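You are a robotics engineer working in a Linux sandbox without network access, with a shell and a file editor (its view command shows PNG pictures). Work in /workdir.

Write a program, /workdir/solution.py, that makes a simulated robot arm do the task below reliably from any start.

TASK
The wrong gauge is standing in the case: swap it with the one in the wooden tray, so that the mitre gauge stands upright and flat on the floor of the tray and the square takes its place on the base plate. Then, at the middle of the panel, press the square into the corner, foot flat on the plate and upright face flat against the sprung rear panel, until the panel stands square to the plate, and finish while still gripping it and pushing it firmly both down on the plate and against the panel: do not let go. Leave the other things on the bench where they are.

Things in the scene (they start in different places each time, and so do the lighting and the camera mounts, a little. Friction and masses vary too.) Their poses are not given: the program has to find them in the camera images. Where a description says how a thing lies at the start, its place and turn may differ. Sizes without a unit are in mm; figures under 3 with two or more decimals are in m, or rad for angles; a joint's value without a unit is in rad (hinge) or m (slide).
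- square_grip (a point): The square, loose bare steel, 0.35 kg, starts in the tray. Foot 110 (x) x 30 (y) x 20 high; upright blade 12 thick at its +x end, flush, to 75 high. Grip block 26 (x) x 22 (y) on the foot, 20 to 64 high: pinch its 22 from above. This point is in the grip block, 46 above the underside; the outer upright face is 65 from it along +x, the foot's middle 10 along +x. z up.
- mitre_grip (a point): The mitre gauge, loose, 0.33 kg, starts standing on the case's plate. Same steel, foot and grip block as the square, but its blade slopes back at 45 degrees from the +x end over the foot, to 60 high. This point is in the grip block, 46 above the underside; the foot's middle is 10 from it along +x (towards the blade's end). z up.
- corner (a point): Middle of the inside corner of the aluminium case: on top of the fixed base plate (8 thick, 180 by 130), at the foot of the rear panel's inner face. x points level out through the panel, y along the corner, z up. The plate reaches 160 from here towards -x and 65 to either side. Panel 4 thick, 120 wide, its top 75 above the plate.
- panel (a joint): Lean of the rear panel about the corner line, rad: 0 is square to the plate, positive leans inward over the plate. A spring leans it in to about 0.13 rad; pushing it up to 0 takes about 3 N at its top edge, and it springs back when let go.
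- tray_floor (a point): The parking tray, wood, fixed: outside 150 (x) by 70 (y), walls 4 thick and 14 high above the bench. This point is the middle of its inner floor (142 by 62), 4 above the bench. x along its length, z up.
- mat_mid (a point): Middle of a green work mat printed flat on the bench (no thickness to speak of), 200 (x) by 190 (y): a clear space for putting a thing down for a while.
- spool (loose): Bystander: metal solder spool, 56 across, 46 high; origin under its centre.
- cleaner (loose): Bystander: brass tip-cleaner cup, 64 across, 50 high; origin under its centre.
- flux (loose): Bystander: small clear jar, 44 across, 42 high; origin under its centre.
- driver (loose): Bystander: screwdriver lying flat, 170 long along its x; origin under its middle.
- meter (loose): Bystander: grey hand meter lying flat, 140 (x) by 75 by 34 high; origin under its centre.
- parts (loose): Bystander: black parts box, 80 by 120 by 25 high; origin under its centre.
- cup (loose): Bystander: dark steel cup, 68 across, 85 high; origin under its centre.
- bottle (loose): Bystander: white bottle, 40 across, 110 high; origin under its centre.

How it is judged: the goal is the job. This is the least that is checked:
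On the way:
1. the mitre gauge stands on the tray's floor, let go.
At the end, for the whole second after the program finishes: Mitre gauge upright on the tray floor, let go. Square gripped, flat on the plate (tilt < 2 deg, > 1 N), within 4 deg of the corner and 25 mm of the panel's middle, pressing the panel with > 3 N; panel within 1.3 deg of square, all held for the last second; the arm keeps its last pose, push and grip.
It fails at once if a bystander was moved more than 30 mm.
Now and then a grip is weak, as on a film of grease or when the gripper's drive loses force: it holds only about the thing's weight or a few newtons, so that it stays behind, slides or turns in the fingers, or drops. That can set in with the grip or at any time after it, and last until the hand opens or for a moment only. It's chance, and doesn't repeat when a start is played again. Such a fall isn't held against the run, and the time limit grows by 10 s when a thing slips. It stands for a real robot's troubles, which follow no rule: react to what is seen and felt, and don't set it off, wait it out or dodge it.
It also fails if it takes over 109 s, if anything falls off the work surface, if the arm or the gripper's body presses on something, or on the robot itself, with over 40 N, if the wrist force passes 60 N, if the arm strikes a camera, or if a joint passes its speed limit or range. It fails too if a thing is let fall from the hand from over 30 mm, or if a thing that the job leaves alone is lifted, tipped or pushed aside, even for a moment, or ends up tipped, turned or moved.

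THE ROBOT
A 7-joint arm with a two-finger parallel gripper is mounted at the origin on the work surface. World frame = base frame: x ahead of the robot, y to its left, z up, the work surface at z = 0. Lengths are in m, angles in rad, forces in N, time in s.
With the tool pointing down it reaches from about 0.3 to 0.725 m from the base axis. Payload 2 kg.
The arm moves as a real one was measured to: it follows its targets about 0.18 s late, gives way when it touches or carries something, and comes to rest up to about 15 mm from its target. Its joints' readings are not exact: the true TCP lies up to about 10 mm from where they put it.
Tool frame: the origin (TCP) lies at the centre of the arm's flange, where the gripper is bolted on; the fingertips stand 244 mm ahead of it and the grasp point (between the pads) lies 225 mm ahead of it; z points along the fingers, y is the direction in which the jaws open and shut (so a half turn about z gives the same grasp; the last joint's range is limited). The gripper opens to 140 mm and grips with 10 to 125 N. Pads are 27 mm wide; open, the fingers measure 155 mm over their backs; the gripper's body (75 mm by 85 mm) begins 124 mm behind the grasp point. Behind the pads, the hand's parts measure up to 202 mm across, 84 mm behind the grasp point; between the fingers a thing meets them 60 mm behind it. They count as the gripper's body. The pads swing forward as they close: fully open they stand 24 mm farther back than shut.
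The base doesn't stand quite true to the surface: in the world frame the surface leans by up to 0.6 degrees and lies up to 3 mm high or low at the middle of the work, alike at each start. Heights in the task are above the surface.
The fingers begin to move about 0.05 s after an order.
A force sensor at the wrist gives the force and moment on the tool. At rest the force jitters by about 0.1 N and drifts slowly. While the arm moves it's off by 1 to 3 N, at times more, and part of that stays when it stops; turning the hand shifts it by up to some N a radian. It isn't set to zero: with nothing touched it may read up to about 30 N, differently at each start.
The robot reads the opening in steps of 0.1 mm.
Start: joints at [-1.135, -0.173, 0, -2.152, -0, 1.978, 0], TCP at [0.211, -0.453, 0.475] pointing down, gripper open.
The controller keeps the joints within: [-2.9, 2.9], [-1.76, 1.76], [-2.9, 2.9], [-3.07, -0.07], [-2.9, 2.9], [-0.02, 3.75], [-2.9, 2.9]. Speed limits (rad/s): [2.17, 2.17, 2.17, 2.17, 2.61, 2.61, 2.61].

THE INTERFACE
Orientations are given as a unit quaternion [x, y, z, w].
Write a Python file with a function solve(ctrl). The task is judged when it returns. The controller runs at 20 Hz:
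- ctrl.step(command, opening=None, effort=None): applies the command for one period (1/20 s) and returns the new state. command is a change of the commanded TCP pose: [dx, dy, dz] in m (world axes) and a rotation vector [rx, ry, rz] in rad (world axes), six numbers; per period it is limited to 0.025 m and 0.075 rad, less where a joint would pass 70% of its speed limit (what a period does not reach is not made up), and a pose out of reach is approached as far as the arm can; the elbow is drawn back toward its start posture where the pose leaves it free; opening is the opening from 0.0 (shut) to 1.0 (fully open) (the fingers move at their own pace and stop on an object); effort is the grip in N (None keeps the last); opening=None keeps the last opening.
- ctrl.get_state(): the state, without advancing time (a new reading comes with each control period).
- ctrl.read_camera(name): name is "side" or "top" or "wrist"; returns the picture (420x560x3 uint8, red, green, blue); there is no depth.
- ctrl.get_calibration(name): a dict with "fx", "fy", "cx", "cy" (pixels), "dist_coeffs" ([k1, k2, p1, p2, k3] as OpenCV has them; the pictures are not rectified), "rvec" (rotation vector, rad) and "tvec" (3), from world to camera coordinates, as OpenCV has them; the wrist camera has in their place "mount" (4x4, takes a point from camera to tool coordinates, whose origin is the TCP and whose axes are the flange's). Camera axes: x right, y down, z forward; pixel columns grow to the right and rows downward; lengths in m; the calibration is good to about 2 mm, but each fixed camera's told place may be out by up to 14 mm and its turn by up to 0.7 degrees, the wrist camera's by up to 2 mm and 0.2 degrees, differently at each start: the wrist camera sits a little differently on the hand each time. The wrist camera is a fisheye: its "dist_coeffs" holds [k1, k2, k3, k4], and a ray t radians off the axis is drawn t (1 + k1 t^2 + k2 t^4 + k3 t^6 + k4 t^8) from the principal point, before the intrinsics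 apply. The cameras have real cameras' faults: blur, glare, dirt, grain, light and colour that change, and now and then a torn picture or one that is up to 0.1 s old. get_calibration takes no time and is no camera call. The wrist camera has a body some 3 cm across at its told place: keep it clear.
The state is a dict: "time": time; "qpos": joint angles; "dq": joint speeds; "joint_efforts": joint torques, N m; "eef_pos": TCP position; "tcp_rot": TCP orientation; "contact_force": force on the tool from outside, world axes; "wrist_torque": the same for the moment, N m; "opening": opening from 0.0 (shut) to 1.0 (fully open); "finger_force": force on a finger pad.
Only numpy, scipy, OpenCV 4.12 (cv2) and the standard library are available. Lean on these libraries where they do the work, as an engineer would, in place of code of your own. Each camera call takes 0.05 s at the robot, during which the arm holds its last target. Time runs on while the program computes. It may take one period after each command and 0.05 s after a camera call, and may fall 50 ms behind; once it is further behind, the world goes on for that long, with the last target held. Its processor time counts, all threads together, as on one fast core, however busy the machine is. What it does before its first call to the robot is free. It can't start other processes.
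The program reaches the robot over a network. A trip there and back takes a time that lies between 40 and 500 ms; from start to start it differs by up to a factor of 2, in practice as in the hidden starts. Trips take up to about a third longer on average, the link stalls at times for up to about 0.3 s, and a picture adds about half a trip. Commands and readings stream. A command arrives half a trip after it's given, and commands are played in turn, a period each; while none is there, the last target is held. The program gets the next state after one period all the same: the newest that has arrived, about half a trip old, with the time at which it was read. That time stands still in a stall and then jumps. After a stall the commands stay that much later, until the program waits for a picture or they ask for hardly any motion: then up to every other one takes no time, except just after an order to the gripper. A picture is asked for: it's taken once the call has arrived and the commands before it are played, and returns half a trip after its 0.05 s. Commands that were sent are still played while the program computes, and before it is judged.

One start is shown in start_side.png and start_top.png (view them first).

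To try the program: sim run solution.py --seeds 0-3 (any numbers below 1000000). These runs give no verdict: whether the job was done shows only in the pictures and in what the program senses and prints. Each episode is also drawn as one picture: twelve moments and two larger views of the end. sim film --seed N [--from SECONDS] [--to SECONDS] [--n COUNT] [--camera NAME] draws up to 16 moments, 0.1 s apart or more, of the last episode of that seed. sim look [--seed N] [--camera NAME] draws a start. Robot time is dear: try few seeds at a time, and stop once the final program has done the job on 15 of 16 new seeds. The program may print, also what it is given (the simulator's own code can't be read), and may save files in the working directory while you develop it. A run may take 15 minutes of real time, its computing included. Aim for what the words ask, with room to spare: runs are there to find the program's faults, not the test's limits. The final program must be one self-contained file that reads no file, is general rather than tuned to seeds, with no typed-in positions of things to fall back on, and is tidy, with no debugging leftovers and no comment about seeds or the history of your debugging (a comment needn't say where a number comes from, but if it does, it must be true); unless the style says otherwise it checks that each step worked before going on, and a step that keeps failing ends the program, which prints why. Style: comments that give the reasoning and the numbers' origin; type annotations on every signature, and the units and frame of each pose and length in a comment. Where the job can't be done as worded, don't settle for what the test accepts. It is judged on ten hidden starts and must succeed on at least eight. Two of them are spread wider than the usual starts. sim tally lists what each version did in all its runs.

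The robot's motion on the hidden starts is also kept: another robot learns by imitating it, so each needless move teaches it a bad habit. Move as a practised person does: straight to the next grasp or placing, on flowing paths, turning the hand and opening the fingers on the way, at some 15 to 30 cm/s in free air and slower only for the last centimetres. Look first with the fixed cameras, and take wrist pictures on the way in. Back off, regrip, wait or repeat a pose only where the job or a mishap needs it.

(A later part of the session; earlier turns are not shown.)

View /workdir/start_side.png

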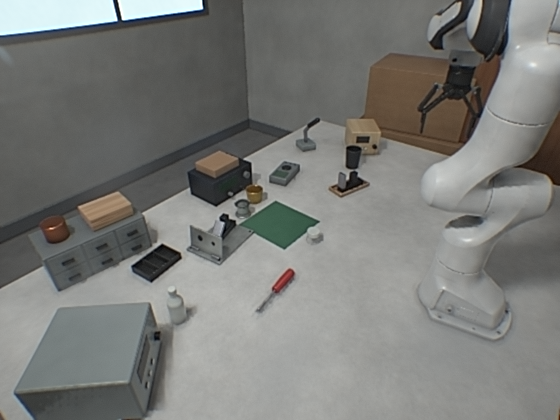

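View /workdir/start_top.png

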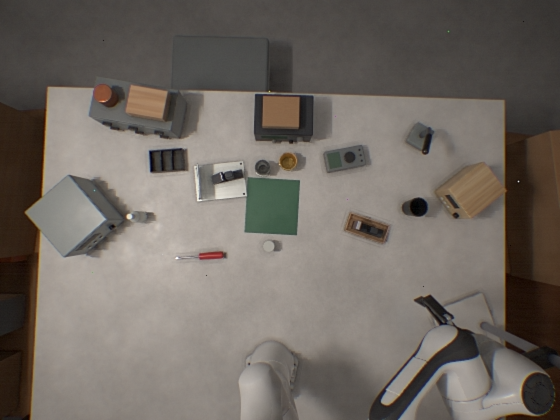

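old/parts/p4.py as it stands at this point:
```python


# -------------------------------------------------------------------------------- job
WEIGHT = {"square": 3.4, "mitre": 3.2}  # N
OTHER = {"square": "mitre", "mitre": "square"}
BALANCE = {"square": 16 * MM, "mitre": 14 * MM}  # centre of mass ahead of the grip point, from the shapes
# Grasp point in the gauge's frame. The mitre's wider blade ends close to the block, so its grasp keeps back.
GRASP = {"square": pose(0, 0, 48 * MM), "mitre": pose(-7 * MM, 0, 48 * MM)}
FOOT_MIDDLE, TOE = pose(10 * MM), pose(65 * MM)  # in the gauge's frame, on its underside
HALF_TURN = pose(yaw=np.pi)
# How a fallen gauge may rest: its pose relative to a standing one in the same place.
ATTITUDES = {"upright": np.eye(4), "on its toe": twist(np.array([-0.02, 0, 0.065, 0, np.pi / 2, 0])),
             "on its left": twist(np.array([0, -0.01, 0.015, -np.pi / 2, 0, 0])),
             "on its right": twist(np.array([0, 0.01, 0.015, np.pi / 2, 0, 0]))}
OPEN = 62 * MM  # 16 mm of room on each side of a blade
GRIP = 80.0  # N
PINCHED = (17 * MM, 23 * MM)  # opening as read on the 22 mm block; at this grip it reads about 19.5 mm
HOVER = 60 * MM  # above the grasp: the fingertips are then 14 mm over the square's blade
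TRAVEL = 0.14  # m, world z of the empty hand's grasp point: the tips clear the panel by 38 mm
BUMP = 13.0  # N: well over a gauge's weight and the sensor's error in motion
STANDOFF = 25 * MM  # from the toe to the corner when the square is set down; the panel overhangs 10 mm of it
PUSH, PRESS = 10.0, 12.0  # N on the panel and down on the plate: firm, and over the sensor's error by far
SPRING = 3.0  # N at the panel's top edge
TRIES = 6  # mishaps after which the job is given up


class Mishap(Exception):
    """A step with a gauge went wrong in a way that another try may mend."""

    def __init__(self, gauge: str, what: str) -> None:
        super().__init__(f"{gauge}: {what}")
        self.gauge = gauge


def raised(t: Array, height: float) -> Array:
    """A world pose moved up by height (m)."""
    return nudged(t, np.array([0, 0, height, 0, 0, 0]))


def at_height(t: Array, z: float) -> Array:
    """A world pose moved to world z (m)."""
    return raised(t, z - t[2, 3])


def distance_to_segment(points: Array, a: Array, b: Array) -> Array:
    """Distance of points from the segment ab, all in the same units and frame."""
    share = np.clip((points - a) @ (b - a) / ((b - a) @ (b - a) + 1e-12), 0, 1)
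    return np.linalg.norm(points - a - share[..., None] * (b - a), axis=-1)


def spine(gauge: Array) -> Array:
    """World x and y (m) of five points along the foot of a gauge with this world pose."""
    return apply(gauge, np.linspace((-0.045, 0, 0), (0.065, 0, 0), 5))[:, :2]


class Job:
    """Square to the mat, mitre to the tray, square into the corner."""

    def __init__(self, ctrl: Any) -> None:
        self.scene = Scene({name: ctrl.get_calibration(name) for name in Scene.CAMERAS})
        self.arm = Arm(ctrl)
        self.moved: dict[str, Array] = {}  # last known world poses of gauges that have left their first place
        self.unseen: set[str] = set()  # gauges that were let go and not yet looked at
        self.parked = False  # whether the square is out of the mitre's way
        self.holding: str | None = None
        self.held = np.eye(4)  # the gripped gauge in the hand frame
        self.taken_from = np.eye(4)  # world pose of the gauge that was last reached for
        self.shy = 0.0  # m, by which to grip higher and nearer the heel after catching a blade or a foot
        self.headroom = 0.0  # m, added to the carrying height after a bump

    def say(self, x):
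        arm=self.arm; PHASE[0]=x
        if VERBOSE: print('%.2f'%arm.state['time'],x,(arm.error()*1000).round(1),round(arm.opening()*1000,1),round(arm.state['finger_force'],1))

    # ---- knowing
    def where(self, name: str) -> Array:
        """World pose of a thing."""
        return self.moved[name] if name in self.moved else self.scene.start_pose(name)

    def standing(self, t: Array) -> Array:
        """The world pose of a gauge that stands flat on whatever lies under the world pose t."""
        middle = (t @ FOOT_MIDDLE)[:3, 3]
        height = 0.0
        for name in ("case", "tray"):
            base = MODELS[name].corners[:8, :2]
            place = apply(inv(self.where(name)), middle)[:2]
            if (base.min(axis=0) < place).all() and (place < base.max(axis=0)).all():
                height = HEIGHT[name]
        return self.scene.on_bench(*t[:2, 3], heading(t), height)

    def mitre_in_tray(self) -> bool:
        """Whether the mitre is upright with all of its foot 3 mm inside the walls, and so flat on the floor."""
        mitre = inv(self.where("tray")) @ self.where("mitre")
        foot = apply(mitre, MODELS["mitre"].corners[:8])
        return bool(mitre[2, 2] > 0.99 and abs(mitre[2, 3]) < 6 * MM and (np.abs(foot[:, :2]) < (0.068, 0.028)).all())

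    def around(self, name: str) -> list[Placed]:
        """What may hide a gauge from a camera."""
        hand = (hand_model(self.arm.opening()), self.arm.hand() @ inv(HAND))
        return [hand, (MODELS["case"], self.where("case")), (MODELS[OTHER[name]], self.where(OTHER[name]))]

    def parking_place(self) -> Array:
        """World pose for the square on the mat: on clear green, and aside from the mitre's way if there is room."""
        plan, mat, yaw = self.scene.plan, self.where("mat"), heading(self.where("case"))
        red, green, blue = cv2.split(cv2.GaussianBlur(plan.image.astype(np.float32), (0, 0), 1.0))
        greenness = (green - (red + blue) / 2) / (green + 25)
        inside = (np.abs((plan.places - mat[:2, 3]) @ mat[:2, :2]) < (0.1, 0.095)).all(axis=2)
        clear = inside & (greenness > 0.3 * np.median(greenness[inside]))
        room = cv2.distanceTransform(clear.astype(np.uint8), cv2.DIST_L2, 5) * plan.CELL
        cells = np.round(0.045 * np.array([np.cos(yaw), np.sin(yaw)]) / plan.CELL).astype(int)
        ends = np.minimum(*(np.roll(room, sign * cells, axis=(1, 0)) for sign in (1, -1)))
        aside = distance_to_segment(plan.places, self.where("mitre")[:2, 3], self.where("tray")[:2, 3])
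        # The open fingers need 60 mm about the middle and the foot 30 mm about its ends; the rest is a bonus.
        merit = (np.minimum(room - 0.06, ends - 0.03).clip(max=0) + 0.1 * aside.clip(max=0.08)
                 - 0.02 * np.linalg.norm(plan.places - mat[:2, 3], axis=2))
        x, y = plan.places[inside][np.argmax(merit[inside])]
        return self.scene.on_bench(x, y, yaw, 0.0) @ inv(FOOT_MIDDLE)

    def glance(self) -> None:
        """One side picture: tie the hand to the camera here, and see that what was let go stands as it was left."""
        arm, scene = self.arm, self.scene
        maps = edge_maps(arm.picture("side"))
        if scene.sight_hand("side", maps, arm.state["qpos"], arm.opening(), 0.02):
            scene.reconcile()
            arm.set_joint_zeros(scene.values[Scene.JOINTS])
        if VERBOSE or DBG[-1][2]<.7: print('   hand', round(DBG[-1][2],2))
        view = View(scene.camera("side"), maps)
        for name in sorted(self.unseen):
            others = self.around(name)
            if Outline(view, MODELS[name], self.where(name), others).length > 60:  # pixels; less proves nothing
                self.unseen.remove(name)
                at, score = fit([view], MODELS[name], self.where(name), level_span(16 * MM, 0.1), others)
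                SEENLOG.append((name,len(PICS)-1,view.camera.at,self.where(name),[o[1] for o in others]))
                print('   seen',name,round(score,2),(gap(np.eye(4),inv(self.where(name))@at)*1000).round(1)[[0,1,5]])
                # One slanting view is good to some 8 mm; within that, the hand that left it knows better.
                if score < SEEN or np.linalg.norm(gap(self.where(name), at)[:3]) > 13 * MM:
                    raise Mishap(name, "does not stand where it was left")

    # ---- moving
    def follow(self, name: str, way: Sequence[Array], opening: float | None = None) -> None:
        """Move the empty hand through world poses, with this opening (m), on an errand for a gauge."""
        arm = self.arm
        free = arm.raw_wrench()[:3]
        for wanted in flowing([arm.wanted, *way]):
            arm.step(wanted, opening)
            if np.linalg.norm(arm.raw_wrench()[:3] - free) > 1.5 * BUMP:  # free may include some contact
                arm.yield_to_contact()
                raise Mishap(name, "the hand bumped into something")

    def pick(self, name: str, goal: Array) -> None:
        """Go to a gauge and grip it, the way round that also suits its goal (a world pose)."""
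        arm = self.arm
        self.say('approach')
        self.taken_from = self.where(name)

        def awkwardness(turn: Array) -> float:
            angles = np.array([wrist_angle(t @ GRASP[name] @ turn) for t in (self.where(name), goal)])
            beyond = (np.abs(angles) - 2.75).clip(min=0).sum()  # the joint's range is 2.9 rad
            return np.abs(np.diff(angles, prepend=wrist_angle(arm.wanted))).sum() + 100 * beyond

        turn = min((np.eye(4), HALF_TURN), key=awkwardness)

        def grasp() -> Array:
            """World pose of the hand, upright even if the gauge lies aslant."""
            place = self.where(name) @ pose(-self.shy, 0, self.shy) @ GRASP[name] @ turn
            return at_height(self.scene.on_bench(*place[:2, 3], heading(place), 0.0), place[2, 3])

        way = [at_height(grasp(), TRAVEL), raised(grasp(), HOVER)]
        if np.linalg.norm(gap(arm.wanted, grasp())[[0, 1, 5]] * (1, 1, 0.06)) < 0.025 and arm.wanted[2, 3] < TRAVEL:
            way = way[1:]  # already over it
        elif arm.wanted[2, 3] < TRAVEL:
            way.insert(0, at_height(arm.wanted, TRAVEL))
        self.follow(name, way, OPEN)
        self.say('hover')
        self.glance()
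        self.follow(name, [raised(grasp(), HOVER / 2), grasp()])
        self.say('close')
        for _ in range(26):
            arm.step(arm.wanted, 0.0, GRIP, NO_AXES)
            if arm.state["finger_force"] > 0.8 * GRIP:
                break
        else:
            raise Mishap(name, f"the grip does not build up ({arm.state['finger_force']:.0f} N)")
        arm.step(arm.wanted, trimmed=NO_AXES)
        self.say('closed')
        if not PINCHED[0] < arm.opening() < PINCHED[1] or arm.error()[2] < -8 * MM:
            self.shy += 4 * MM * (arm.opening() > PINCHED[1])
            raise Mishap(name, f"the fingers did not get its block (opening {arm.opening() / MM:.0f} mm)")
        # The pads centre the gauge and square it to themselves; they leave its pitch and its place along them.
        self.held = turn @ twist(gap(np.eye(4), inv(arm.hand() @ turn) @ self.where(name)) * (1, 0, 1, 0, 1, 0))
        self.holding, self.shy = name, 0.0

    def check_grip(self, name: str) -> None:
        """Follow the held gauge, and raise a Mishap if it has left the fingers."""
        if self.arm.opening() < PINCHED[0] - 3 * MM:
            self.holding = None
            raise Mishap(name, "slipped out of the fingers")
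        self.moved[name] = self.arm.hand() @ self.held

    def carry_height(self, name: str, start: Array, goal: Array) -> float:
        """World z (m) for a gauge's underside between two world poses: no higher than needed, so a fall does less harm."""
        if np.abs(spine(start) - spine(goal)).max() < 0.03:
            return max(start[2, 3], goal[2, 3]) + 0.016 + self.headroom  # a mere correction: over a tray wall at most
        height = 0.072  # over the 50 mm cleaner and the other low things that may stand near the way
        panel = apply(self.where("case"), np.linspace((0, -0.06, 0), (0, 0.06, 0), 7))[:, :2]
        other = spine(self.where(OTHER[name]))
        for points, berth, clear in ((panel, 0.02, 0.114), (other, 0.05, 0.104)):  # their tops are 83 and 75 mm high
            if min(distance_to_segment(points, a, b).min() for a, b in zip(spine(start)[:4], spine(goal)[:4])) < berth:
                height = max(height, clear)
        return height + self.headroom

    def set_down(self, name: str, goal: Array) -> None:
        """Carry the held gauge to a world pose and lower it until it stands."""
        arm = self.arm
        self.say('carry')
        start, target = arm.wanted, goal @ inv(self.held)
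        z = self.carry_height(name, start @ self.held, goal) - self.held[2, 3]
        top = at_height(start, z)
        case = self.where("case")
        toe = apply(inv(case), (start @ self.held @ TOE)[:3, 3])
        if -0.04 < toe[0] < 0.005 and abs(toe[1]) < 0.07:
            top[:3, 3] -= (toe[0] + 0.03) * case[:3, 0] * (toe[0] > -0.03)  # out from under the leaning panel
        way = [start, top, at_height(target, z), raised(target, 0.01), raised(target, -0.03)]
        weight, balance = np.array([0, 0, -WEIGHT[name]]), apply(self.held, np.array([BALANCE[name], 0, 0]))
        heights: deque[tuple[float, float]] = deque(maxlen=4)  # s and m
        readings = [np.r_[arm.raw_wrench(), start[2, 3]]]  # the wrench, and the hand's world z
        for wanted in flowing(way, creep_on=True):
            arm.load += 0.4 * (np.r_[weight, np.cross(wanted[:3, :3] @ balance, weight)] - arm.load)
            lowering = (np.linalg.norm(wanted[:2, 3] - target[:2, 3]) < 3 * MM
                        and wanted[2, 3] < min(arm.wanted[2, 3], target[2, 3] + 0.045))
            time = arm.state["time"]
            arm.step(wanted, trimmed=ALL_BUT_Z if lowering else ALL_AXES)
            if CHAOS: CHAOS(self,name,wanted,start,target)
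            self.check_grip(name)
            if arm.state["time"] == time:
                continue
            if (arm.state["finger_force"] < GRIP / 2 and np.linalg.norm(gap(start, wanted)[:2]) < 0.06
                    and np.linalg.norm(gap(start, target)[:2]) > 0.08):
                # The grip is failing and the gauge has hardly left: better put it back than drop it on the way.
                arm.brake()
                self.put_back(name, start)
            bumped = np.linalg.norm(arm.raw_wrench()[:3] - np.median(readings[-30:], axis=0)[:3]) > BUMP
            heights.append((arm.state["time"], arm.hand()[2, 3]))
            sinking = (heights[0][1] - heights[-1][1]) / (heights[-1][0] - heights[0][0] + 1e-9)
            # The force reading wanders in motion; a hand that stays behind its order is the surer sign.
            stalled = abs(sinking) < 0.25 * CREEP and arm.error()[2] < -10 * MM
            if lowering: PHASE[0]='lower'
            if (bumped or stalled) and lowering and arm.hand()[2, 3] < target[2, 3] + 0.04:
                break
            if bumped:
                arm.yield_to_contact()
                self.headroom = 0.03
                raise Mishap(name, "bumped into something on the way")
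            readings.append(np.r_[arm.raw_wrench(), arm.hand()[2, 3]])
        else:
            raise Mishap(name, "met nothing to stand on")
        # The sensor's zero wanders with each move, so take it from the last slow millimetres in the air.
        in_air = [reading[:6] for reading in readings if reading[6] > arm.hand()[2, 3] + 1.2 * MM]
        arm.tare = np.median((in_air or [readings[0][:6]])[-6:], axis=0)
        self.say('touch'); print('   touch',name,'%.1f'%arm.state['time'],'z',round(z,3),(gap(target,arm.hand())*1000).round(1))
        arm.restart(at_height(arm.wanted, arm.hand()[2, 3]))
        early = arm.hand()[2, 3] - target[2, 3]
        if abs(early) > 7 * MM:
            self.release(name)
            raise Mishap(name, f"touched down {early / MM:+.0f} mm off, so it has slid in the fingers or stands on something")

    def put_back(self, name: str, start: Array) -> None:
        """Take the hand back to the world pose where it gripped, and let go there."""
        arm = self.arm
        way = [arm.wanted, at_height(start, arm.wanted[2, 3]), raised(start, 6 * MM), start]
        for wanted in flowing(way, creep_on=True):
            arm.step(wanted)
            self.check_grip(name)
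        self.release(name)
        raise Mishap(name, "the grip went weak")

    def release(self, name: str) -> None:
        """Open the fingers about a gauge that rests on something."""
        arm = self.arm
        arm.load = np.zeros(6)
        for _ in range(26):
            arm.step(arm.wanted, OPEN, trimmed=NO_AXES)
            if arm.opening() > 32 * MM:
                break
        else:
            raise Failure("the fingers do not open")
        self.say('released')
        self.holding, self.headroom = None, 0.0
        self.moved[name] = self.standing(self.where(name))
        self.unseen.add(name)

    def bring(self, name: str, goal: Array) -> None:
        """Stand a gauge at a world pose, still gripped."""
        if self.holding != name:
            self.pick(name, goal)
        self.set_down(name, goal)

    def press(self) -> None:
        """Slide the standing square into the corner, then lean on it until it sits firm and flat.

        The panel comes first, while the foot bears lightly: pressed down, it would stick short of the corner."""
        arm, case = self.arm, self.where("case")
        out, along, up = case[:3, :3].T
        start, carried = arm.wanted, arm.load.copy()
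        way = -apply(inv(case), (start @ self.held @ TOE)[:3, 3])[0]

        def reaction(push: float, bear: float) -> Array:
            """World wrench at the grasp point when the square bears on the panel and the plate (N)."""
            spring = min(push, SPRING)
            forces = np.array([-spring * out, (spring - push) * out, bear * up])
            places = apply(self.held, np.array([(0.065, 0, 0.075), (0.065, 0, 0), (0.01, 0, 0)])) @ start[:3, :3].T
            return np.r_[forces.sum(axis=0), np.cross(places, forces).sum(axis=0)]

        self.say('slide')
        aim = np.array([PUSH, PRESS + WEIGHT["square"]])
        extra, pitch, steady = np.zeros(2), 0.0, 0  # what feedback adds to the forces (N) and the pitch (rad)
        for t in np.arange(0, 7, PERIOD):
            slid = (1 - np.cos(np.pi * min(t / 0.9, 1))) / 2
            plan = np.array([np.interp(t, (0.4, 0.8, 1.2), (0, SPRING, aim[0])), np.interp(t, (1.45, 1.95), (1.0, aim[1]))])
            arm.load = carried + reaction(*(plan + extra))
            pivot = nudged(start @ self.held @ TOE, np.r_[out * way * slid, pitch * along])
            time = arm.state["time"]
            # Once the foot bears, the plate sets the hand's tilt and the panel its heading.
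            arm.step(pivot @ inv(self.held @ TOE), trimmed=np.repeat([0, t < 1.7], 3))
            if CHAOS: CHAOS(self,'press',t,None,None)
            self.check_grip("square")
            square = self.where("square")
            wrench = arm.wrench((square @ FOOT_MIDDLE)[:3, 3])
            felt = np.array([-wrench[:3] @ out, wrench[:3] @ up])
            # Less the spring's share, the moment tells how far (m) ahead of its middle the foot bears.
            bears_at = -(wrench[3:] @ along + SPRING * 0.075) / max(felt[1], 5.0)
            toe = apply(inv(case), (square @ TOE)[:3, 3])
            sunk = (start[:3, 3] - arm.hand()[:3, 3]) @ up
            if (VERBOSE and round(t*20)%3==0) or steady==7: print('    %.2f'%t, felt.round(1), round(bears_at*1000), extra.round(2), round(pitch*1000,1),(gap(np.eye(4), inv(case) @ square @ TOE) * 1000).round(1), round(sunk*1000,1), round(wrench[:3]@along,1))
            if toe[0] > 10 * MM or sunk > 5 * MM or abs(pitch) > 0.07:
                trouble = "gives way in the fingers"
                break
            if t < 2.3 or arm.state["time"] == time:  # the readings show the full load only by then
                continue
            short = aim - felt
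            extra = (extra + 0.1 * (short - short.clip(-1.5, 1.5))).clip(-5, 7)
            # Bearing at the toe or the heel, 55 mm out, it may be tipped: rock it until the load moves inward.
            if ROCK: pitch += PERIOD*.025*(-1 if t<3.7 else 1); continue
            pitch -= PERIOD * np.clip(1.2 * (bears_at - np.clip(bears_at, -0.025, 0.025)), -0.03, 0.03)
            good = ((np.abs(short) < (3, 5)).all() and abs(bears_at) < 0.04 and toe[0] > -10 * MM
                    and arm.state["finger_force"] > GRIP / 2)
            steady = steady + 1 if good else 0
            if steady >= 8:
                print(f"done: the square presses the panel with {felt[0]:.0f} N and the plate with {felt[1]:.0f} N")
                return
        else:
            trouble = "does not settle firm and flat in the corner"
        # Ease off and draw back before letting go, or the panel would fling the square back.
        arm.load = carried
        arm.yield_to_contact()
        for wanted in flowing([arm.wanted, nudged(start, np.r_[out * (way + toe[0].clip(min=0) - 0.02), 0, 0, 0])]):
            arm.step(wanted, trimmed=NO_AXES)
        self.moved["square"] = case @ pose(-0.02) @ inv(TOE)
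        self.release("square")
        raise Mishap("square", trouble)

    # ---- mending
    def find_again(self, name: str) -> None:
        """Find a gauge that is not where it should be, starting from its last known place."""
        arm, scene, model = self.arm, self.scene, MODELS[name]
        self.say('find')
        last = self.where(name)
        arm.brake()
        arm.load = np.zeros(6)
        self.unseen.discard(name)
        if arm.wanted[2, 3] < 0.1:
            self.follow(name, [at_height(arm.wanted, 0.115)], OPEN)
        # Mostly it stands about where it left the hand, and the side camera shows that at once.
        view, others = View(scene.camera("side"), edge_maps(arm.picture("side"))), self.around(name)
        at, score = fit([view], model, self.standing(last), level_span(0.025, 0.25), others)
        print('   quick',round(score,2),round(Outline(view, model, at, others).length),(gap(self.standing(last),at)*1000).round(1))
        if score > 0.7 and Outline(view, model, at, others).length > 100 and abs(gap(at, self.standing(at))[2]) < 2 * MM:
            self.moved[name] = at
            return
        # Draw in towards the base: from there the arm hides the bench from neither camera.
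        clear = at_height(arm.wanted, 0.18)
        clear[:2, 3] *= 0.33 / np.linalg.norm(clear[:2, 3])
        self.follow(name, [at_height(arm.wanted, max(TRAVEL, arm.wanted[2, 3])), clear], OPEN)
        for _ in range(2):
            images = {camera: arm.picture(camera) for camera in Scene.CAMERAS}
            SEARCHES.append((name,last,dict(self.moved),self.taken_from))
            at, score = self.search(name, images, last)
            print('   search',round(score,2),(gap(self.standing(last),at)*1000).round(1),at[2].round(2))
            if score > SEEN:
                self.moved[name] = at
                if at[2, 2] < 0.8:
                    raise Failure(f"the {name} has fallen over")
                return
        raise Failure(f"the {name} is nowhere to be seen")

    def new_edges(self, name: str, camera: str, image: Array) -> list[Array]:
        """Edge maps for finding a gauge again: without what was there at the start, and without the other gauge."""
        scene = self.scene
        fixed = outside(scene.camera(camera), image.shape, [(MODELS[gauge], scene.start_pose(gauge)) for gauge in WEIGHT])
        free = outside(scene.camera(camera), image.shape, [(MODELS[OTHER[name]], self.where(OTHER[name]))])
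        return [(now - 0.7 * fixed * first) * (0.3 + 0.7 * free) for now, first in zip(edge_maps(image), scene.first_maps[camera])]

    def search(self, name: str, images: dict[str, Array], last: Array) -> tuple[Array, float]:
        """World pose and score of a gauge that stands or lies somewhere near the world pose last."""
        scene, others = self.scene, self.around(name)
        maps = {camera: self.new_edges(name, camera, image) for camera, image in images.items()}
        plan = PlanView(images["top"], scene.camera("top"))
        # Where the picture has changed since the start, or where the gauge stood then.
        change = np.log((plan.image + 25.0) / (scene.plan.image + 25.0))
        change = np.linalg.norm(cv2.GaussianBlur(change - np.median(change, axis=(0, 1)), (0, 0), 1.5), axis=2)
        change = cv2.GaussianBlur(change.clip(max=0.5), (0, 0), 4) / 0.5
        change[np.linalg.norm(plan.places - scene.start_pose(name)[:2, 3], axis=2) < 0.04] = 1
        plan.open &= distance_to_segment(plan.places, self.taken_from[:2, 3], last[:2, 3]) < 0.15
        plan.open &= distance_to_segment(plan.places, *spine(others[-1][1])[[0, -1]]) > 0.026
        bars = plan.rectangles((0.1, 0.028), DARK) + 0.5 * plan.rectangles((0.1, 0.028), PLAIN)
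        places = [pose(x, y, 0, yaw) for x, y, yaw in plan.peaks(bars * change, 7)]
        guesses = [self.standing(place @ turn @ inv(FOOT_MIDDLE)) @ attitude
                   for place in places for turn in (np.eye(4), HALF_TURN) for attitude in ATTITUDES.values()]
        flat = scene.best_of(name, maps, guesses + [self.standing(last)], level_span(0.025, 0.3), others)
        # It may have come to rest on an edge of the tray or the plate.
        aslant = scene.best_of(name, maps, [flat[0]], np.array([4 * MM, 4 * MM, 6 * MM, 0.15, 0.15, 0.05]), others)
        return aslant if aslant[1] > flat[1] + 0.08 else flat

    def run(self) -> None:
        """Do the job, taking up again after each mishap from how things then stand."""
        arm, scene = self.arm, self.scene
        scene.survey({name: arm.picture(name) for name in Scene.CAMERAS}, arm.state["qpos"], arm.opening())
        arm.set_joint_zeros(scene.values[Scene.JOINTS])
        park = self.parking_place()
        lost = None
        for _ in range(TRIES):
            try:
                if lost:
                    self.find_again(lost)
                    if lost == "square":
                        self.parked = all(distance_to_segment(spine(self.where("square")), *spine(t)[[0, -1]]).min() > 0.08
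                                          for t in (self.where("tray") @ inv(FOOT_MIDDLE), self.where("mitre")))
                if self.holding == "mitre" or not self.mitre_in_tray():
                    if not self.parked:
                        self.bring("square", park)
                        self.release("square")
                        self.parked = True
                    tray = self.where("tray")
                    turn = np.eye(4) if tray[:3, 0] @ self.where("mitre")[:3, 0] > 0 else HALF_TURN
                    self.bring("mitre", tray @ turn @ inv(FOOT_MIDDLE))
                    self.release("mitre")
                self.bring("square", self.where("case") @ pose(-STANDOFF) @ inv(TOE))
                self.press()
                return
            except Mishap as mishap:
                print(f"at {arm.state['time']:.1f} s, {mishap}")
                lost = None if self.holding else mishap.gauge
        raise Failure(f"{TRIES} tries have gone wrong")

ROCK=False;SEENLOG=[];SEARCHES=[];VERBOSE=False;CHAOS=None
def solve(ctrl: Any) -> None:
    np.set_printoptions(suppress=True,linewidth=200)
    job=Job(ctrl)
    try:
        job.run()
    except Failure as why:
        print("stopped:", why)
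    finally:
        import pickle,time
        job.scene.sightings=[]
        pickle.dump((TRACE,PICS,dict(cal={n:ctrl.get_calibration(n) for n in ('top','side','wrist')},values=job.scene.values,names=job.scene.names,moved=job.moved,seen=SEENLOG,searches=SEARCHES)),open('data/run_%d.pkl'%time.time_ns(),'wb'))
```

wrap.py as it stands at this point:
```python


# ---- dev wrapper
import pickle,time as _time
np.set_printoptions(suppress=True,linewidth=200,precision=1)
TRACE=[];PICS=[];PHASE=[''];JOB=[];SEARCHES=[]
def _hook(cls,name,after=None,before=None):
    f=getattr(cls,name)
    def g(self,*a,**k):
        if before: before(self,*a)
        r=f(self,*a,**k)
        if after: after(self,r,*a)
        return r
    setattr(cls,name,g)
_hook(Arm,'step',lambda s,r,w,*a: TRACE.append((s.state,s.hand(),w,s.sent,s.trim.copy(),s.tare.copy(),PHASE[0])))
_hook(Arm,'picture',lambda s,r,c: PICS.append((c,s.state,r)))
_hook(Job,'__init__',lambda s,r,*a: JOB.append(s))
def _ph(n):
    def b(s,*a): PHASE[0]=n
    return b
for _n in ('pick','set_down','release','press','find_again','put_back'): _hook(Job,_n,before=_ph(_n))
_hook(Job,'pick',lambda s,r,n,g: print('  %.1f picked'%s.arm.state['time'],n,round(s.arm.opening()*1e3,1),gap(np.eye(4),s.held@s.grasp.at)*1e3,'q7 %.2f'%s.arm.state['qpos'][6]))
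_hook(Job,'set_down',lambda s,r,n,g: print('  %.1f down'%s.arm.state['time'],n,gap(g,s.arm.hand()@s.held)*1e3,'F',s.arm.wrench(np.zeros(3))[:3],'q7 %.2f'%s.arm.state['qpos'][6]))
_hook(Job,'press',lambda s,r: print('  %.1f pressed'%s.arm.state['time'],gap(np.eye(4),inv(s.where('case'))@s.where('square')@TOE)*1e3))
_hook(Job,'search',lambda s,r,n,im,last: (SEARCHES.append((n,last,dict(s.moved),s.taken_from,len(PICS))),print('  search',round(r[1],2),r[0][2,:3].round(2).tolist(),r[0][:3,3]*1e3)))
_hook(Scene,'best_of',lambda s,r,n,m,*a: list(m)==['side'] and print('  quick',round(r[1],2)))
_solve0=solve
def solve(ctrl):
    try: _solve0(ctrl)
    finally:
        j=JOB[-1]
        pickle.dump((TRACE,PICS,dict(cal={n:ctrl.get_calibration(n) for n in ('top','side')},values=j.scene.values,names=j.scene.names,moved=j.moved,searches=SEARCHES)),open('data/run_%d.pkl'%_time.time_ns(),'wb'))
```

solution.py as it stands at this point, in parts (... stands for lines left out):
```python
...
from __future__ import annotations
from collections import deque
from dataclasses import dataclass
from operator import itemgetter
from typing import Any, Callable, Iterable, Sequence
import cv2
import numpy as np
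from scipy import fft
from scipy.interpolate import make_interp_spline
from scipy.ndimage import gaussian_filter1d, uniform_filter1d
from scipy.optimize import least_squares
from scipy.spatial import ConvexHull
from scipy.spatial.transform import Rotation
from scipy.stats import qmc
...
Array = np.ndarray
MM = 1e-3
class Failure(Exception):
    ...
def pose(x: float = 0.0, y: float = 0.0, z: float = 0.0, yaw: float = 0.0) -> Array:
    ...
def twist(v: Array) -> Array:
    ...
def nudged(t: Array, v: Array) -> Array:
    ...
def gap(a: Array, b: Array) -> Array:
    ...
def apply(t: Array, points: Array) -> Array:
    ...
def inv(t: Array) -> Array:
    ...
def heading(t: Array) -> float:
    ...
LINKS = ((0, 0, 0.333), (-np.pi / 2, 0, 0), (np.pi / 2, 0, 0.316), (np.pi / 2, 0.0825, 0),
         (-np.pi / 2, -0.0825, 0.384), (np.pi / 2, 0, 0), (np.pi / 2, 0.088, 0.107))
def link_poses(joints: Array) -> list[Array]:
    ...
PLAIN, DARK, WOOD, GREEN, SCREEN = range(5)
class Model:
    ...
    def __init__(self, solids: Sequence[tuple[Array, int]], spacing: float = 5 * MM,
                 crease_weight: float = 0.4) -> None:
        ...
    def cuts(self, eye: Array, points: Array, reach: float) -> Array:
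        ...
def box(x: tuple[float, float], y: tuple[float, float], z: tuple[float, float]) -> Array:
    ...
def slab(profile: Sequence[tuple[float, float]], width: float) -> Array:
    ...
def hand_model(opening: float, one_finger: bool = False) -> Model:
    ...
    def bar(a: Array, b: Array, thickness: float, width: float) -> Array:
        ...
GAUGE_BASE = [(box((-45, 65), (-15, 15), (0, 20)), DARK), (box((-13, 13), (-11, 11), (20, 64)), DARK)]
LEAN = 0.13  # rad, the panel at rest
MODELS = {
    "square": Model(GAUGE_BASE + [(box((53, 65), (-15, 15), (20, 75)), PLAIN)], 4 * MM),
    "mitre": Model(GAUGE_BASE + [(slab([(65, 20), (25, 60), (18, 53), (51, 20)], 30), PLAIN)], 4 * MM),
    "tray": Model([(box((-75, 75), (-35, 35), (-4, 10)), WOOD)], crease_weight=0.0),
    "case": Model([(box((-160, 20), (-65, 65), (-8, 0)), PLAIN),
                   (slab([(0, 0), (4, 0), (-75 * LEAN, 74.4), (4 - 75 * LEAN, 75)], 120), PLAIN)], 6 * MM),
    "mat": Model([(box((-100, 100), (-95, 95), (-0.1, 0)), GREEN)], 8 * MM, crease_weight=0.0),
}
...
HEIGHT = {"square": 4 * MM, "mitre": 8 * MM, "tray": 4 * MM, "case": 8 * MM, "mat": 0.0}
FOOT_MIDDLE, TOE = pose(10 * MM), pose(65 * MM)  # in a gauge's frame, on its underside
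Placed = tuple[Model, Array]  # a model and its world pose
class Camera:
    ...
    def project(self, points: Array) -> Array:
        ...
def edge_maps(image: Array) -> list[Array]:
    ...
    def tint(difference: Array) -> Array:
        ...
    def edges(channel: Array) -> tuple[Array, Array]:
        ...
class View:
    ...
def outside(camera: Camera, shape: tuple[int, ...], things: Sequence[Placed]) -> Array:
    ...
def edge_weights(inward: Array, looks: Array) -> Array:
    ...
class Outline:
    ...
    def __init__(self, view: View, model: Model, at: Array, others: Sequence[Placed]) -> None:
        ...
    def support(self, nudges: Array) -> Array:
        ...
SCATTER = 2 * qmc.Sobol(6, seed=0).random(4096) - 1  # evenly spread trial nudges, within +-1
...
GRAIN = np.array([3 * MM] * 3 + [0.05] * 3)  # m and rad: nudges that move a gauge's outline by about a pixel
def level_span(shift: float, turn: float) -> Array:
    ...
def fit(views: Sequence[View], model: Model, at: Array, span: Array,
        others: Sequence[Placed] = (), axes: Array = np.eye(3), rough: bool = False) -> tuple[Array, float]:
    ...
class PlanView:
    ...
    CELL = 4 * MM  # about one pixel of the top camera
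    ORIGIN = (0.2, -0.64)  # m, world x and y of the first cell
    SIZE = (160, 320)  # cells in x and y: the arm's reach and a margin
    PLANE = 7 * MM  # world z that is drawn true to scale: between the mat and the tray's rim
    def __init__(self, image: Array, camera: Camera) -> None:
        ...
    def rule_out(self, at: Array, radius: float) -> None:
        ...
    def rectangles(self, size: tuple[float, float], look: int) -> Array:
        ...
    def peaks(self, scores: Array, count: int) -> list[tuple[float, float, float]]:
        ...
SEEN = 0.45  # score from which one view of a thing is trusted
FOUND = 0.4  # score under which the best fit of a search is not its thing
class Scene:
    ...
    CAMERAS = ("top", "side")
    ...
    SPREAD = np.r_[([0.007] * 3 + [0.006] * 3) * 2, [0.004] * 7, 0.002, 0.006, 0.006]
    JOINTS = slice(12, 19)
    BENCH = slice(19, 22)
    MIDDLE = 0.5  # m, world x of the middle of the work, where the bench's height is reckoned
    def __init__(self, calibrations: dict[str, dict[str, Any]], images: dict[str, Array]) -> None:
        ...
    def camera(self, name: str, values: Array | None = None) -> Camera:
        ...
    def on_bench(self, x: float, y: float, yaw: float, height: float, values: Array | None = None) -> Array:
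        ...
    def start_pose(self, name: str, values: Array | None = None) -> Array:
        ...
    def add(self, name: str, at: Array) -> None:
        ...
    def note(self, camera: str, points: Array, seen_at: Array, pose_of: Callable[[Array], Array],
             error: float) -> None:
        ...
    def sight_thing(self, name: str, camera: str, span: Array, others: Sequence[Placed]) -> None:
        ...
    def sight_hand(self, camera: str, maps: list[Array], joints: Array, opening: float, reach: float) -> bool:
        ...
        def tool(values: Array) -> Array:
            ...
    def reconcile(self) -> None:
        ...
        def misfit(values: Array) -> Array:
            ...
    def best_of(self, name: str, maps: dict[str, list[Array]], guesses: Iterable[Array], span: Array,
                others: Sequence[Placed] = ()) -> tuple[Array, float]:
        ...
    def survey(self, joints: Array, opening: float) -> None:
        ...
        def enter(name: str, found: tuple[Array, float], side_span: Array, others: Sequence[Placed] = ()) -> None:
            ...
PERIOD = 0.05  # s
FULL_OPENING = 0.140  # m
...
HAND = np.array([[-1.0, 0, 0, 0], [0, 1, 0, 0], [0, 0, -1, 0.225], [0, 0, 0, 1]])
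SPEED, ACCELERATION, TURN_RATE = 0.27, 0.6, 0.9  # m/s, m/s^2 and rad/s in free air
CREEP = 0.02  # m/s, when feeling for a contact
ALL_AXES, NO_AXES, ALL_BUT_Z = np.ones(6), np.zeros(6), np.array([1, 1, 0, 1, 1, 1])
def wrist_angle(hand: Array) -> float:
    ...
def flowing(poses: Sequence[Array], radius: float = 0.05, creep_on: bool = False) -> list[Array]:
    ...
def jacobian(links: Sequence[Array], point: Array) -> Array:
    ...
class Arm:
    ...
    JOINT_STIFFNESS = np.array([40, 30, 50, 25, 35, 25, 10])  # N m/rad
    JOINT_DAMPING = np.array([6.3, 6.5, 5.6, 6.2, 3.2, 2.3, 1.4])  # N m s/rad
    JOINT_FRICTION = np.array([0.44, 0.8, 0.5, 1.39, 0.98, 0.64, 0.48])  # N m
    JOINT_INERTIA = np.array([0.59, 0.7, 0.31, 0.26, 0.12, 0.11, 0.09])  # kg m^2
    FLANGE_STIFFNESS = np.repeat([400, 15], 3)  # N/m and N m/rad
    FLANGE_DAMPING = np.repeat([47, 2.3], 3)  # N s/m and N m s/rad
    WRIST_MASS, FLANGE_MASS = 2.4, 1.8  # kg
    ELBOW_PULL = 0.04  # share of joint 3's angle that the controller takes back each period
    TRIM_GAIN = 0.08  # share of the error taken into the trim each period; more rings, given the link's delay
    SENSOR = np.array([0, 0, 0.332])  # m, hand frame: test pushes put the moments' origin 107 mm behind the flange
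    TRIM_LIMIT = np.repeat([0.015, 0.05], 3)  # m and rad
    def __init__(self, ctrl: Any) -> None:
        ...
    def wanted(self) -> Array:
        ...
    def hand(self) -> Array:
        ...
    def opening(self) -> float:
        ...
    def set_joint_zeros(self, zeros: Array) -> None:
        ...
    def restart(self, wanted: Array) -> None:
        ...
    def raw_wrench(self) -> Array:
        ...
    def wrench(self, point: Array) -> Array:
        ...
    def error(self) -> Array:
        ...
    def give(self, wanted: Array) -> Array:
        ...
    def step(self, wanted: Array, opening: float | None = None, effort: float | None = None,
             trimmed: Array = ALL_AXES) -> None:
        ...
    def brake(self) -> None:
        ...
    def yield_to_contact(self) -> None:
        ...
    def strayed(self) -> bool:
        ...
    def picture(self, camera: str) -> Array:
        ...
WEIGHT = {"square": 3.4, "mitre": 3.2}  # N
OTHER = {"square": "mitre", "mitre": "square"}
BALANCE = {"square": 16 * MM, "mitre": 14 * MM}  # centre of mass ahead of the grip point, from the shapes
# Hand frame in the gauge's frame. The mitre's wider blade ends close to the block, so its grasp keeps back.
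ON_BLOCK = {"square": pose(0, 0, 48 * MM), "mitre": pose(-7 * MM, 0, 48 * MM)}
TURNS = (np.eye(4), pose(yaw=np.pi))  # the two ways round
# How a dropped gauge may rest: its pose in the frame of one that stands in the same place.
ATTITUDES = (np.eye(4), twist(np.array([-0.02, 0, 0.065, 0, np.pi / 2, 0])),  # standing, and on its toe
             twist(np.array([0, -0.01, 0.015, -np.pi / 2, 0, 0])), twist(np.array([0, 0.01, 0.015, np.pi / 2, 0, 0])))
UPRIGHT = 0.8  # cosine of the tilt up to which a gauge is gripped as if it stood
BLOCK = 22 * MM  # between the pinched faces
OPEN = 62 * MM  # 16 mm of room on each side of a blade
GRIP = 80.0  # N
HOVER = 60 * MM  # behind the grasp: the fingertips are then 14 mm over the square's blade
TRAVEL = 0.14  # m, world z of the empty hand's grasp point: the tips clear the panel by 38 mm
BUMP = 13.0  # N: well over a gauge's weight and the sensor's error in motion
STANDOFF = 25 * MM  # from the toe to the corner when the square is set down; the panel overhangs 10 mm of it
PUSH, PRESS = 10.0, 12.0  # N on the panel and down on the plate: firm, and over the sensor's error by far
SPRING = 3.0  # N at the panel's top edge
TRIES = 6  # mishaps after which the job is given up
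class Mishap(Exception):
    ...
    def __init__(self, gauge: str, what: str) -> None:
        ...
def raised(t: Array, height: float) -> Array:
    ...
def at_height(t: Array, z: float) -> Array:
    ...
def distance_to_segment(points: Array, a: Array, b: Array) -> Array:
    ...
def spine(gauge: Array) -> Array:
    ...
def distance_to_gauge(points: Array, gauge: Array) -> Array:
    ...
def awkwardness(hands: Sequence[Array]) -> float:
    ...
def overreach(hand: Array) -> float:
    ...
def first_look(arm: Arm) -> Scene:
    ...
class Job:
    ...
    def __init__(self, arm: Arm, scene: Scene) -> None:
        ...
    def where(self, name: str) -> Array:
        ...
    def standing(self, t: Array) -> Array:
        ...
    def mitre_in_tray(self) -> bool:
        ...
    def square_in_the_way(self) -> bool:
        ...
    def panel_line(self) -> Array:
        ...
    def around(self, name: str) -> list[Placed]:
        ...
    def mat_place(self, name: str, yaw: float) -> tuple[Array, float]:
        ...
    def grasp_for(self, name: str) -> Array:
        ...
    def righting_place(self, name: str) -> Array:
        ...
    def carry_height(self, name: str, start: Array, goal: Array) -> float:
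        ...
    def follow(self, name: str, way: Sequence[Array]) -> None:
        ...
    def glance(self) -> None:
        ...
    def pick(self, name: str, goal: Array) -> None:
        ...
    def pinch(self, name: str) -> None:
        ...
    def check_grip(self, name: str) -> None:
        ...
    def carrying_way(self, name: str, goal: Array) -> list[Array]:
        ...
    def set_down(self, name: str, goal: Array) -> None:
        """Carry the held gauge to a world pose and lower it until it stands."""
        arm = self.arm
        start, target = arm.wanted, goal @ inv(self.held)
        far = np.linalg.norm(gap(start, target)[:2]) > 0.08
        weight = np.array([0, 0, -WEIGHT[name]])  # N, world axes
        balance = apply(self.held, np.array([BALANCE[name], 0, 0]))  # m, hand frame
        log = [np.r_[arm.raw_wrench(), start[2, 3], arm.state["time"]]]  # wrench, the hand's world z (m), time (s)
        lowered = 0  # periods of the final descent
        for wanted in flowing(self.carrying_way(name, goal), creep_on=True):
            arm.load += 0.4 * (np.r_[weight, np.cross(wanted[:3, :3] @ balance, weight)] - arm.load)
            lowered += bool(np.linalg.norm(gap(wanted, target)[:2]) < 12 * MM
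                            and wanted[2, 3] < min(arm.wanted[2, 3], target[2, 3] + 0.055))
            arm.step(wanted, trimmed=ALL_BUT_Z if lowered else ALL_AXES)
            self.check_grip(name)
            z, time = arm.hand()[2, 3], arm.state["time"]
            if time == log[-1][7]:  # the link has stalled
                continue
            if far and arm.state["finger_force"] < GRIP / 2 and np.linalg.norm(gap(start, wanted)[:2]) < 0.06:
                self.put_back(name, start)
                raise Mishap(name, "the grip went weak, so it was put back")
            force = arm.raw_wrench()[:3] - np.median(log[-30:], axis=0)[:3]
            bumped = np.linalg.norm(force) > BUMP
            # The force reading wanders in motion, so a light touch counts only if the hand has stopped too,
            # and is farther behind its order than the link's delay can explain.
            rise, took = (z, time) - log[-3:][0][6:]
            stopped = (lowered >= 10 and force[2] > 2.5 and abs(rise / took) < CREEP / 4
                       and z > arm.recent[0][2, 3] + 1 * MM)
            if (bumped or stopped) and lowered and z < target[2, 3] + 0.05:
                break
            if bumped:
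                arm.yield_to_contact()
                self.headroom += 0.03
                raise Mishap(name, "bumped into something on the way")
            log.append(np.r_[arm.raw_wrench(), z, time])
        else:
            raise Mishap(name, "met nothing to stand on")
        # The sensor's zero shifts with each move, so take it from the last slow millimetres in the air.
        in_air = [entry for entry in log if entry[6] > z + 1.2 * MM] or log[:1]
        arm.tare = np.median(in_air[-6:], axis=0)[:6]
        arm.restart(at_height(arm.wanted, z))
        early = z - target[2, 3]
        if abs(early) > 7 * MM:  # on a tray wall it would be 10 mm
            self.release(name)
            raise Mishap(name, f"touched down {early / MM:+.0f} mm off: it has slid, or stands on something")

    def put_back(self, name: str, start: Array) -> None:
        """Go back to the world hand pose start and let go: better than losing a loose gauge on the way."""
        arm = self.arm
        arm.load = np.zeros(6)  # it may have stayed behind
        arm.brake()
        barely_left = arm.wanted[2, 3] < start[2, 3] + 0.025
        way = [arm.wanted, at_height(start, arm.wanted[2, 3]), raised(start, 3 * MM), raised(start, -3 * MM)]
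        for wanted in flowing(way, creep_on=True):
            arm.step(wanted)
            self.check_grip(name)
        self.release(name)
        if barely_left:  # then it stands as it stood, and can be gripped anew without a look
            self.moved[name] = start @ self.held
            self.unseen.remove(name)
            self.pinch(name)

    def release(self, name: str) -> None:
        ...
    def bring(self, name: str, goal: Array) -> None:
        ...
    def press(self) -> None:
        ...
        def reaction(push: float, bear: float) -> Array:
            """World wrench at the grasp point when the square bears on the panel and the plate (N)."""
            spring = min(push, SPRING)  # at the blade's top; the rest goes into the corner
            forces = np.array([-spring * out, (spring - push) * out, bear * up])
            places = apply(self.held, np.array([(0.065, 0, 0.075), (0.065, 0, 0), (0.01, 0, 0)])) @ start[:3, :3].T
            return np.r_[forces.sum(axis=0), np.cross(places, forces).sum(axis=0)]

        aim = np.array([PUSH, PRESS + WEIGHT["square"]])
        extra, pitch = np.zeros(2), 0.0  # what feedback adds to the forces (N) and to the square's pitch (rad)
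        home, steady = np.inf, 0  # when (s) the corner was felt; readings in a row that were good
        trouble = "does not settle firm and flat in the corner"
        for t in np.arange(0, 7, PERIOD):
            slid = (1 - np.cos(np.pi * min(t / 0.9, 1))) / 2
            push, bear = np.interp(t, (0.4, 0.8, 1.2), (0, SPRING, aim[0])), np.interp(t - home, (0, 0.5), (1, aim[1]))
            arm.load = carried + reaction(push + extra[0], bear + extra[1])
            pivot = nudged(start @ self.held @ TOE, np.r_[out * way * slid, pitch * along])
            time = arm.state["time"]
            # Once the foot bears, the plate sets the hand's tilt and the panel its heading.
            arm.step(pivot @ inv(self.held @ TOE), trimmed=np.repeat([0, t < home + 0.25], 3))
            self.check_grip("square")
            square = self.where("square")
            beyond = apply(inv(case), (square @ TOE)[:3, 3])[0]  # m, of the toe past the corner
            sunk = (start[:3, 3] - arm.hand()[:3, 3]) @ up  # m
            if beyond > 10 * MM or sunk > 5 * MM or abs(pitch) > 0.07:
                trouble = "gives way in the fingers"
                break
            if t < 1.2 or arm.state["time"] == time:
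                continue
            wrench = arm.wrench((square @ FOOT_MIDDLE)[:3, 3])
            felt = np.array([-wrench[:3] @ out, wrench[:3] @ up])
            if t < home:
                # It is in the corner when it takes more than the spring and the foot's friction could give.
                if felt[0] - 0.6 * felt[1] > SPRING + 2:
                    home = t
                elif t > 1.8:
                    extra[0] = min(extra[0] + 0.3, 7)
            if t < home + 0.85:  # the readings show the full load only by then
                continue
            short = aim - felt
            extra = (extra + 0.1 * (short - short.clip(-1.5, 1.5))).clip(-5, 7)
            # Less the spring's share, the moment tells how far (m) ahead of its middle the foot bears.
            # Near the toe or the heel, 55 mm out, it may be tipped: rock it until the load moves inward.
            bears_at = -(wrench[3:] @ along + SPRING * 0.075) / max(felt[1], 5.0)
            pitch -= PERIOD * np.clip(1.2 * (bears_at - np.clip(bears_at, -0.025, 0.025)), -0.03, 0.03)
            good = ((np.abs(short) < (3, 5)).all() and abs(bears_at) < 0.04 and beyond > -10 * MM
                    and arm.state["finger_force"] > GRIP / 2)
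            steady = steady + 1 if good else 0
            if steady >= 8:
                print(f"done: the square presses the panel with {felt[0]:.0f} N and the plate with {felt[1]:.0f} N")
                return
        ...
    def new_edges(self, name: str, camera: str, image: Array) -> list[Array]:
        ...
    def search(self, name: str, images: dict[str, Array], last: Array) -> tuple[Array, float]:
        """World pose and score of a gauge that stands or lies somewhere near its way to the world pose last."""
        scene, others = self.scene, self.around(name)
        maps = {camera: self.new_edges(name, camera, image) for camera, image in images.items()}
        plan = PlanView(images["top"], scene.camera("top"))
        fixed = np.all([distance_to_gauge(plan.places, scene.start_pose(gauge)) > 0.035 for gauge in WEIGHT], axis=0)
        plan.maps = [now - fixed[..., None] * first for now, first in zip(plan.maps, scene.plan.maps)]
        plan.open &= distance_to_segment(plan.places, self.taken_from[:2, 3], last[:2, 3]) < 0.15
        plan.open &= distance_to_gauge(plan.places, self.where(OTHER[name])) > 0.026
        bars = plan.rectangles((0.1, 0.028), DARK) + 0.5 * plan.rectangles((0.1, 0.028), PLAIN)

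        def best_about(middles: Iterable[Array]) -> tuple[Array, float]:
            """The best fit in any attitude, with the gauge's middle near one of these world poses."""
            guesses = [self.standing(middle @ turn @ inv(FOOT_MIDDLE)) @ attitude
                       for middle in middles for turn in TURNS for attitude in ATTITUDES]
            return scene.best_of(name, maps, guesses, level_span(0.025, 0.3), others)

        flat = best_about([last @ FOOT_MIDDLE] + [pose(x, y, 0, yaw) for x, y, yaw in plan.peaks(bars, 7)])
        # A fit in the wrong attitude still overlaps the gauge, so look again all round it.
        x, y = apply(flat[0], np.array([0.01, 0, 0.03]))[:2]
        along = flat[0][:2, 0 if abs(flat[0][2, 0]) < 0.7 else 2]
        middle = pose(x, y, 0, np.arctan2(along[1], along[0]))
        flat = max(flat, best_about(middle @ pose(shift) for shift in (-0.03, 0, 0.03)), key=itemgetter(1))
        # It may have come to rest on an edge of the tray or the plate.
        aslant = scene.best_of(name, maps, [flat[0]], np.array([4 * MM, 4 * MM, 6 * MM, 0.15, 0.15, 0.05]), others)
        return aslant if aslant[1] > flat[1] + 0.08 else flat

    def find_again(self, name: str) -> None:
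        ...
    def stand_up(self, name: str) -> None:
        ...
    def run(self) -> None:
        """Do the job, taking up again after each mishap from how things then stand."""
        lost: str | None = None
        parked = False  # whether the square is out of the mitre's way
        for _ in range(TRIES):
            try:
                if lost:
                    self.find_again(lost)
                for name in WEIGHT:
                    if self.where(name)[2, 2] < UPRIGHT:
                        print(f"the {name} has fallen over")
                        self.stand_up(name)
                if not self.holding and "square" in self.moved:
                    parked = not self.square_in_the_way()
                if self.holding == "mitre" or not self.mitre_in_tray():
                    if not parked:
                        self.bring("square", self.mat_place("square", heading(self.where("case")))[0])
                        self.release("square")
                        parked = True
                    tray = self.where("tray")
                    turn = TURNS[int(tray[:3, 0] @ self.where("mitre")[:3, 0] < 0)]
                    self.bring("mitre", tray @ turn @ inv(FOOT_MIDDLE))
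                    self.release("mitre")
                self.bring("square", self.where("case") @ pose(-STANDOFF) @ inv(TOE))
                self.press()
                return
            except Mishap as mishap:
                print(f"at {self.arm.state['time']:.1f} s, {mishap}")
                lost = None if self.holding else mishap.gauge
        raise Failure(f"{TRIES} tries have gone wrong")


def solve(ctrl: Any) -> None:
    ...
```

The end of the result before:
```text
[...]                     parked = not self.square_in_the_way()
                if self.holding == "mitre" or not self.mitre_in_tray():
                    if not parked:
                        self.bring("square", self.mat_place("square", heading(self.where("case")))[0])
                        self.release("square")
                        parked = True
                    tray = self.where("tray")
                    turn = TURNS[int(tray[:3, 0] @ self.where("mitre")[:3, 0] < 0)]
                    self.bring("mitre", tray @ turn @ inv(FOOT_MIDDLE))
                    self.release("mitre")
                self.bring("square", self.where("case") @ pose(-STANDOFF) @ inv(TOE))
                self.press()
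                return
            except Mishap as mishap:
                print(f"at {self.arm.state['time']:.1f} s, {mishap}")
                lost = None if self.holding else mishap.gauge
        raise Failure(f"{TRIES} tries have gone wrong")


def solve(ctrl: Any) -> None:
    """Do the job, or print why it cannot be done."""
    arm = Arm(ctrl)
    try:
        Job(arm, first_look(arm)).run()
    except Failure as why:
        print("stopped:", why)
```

```bash
cd /workdir && python - <<'EOF'
s=open('solution.py').read()
def sub(a,b):
    global s
    assert s.count(a)==1,(s.count(a),a); s=s.replace(a,b)
sub('''                if not self.holding and "square" in self.moved:
''','''                if lost == "square":
''')
sub('TRIES = 6','TRIES = 8')
sub('''        start, target = arm.wanted, goal @ inv(self.held)
        far = np.linalg.norm(gap(start, target)[:2]) > 0.08
''','''        start, target, stood = arm.wanted, goal @ inv(self.held), self.where(name)
        # Going back is a choice if the goal is far, and this is not a move taken up again in mid-air.
        may_return = np.linalg.norm(gap(start, target)[:2]) > 0.08 and gap(self.standing(stood), stood)[2] < 0.012
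''')
sub('''            if far and arm.state["finger_force"] < GRIP / 2 and np.linalg.norm(gap(start, wanted)[:2]) < 0.06:
                self.put_back(name, start)
''','''            if may_return and arm.state["finger_force"] < WEAK and np.linalg.norm(gap(start, wanted)[:2]) < 0.06:
                self.put_back(name, stood)
''')
sub('''    def put_back(self, name: str, start: Array) -> None:
        """Go back to the world hand pose start and let go: better than losing a loose gauge on the way."""
        arm = self.arm
''','''    def put_back(self, name: str, stood: Array) -> None:
        """Take a loose gauge back to the world pose where it stood and let go: better than losing it on the way."""
        arm, start = self.arm, stood @ inv(self.held)
''')
sub('self.moved[name] = start @ self.held\n','self.moved[name] = stood\n')
sub('GRIP = 80.0  # N\n','GRIP, WEAK = 80.0, 40.0  # N: the grip asked for, and the reading under which it has failed\n')
sub('''            if beyond > 10 * MM or sunk > 5 * MM or abs(pitch) > 0.07:
''','''            if arm.state["finger_force"] < WEAK or beyond > 10 * MM or sunk > 5 * MM or abs(pitch) > 0.07:
''')
sub('''            good = ((np.abs(short) < (3, 5)).all() and abs(bears_at) < 0.04 and beyond > -10 * MM
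                    and arm.state["finger_force"] > GRIP / 2)
''','''            good = (np.abs(short) < (3, 5)).all() and abs(bears_at) < 0.04 and beyond > -10 * MM
''')
sub('''                print(f"done: the square presses the panel with {felt[0]:.0f} N and the plate with {felt[1]:.0f} N")
''','''                print(f"done: {felt[0]:.0f} N on the panel, {felt[1]:.0f} N on the plate, "
                      f"borne {bears_at / MM:+.0f} mm from the foot's middle")
''')
sub('''        fixed = np.all([distance_to_gauge(plan''','''        # Places to try: dark bars in the top view, less the edges that were there from the start.
        fixed = np.all([distance_to_gauge(plan''')
sub('''ATTITUDES = (np.eye(4), twist(np.array([-0.02, 0, 0.065, 0, np.pi / 2, 0])),  # standing, and on its toe
             twist(np.array([0, -0.01, 0.015, -np.pi / 2, 0, 0])), twist(np.array([0, 0.01, 0.015, np.pi / 2, 0, 0])))
''','''ATTITUDES = (np.eye(4),  # standing
             twist(np.array([-0.02, 0, 0.065, 0, np.pi / 2, 0])),  # on its toe
             twist(np.array([0, -0.01, 0.015, -np.pi / 2, 0, 0])),  # on its left side
             twist(np.array([0, 0.01, 0.015, np.pi / 2, 0, 0])))  # on its right side
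''')
open('solution.py','w').write(s)
w=open('wrap.py').read().replace('s.held@s.grasp.at','s.held@s.grasp'); open('wrap.py','w').write(w)
EOF
cat > weak.py <<'EOF'

_s1=solve
def solve(ctrl):
    plan=[('set_down',0,3),('set_down',2,14),('press',0,38)]  # phase, nth entry, steps in
    st=dict(ph=None,n={},k=0,weak=False)
    class W:
        def __getattr__(s,k): return getattr(ctrl,k)
        def step(s,c,o=None,e=None):
            if PHASE[0]!=st['ph']: st['ph']=PHASE[0]; st['n'][PHASE[0]]=st['n'].get(PHASE[0],-1)+1; st['k']=0
            st['k']+=1
            if (st['ph'],st['n'][st['ph']],st['k']) in plan: st['weak']=True; print('WEAK',st['ph'])
            if o: st['weak']=False
            return ctrl.step(c,o,10.0 if st['weak'] else e)
    _s1(W())
EOF
python -m pyflakes solution.py; awk 'length>120{print FNR": "length}' solution.py; cat solution.py wrap.py weak.py > ex7.py; sim run ex7.py --seeds 21-22
```

```text
seed 21: ran (26.51 s, 1.02 s of it while the program computed)
  peaks (forces smoothed over 0.04 s; joint_speed as a share of its limit): {'wrist_N': 19.12, 'joint_speed': 0.39}
  printed:
      5.4 picked square 19.6 [ 0.1  0.   0.5  0.  -2.   0. ] q7 1.51
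    WEAK set_down
      8.2 down square [-0.4 -1.8  0.1 -4.1 -0.3  1. ] F [-3.3 -0.4  8.7] q7 1.80
      12.1 picked mitre 19.6 [0.5 0.  1.9 0.  1.3 0. ] q7 2.18
      15.7 down mitre [ 2.   0.8  0.1  1.1 -3.7 -4.9] F [-2.1  0.8  8.3] q7 1.43
      19.7 picked square 19.6 [1.4 0.  1.6 0.  2.3 0. ] q7 1.76
    WEAK set_down
      22.5 down square [ 1.1 -2.  -0.3 -3.2 -2.9 -6. ] F [-2.  -0.9  5. ] q7 2.05
    WEAK press
    done: 12 N on the panel, 17 N on the plate, borne +23 mm from the foot's middle
      25.0 pressed [-2.   0.1 -0.4  5.3 -1.3 -3.6]
seed 22: ran (32.32 s, 0.99 s of it while the program computed)
  peaks (forces smoothed over 0.04 s; joint_speed as a share of its limit): {'wrist_N': 16.09, 'joint_speed': 0.23}
  printed:
      7.7 picked square 19.7 [0.1 0.  2.1 0.  0.7 0. ] q7 -1.32
    WEAK set_down
      10.8 down square [ 1.3 -0.7  1.9 -3.7 -2.4 -2.3] F [-1.9 -0.6  5.5] q7 -1.67
      15.3 picked mitre 19.8 [ 1.4  0.   0.8  0.  -1.   0. ] q7 -2.09
      19.9 down mitre [ 0.4 -0.4 -3.3  0.9 -3.4  4.4] F [-2.1 -1.   9.2] q7 -1.34
      24.5 picked square 19.6 [-0.1  0.   0.1  0.   2.5  0. ] q7 -1.67
    WEAK set_down
      27.9 down square [ 1.5  1.   1.5  3.2 -3.6  4.3] F [-2.3  1.3  7. ] q7 -2.09
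    WEAK press
    done: 10 N on the panel, 15 N on the plate, borne +18 mm from the foot's middle
      30.6 pressed [-0.5 -2.1  1.1 -0.4 -3.3 -4.5]
seed 21 drawn, picture: /workdir/pics/film_113_21.png
seed 22 drawn, picture: /workdir/pics/film_113_22.png
2 run
```

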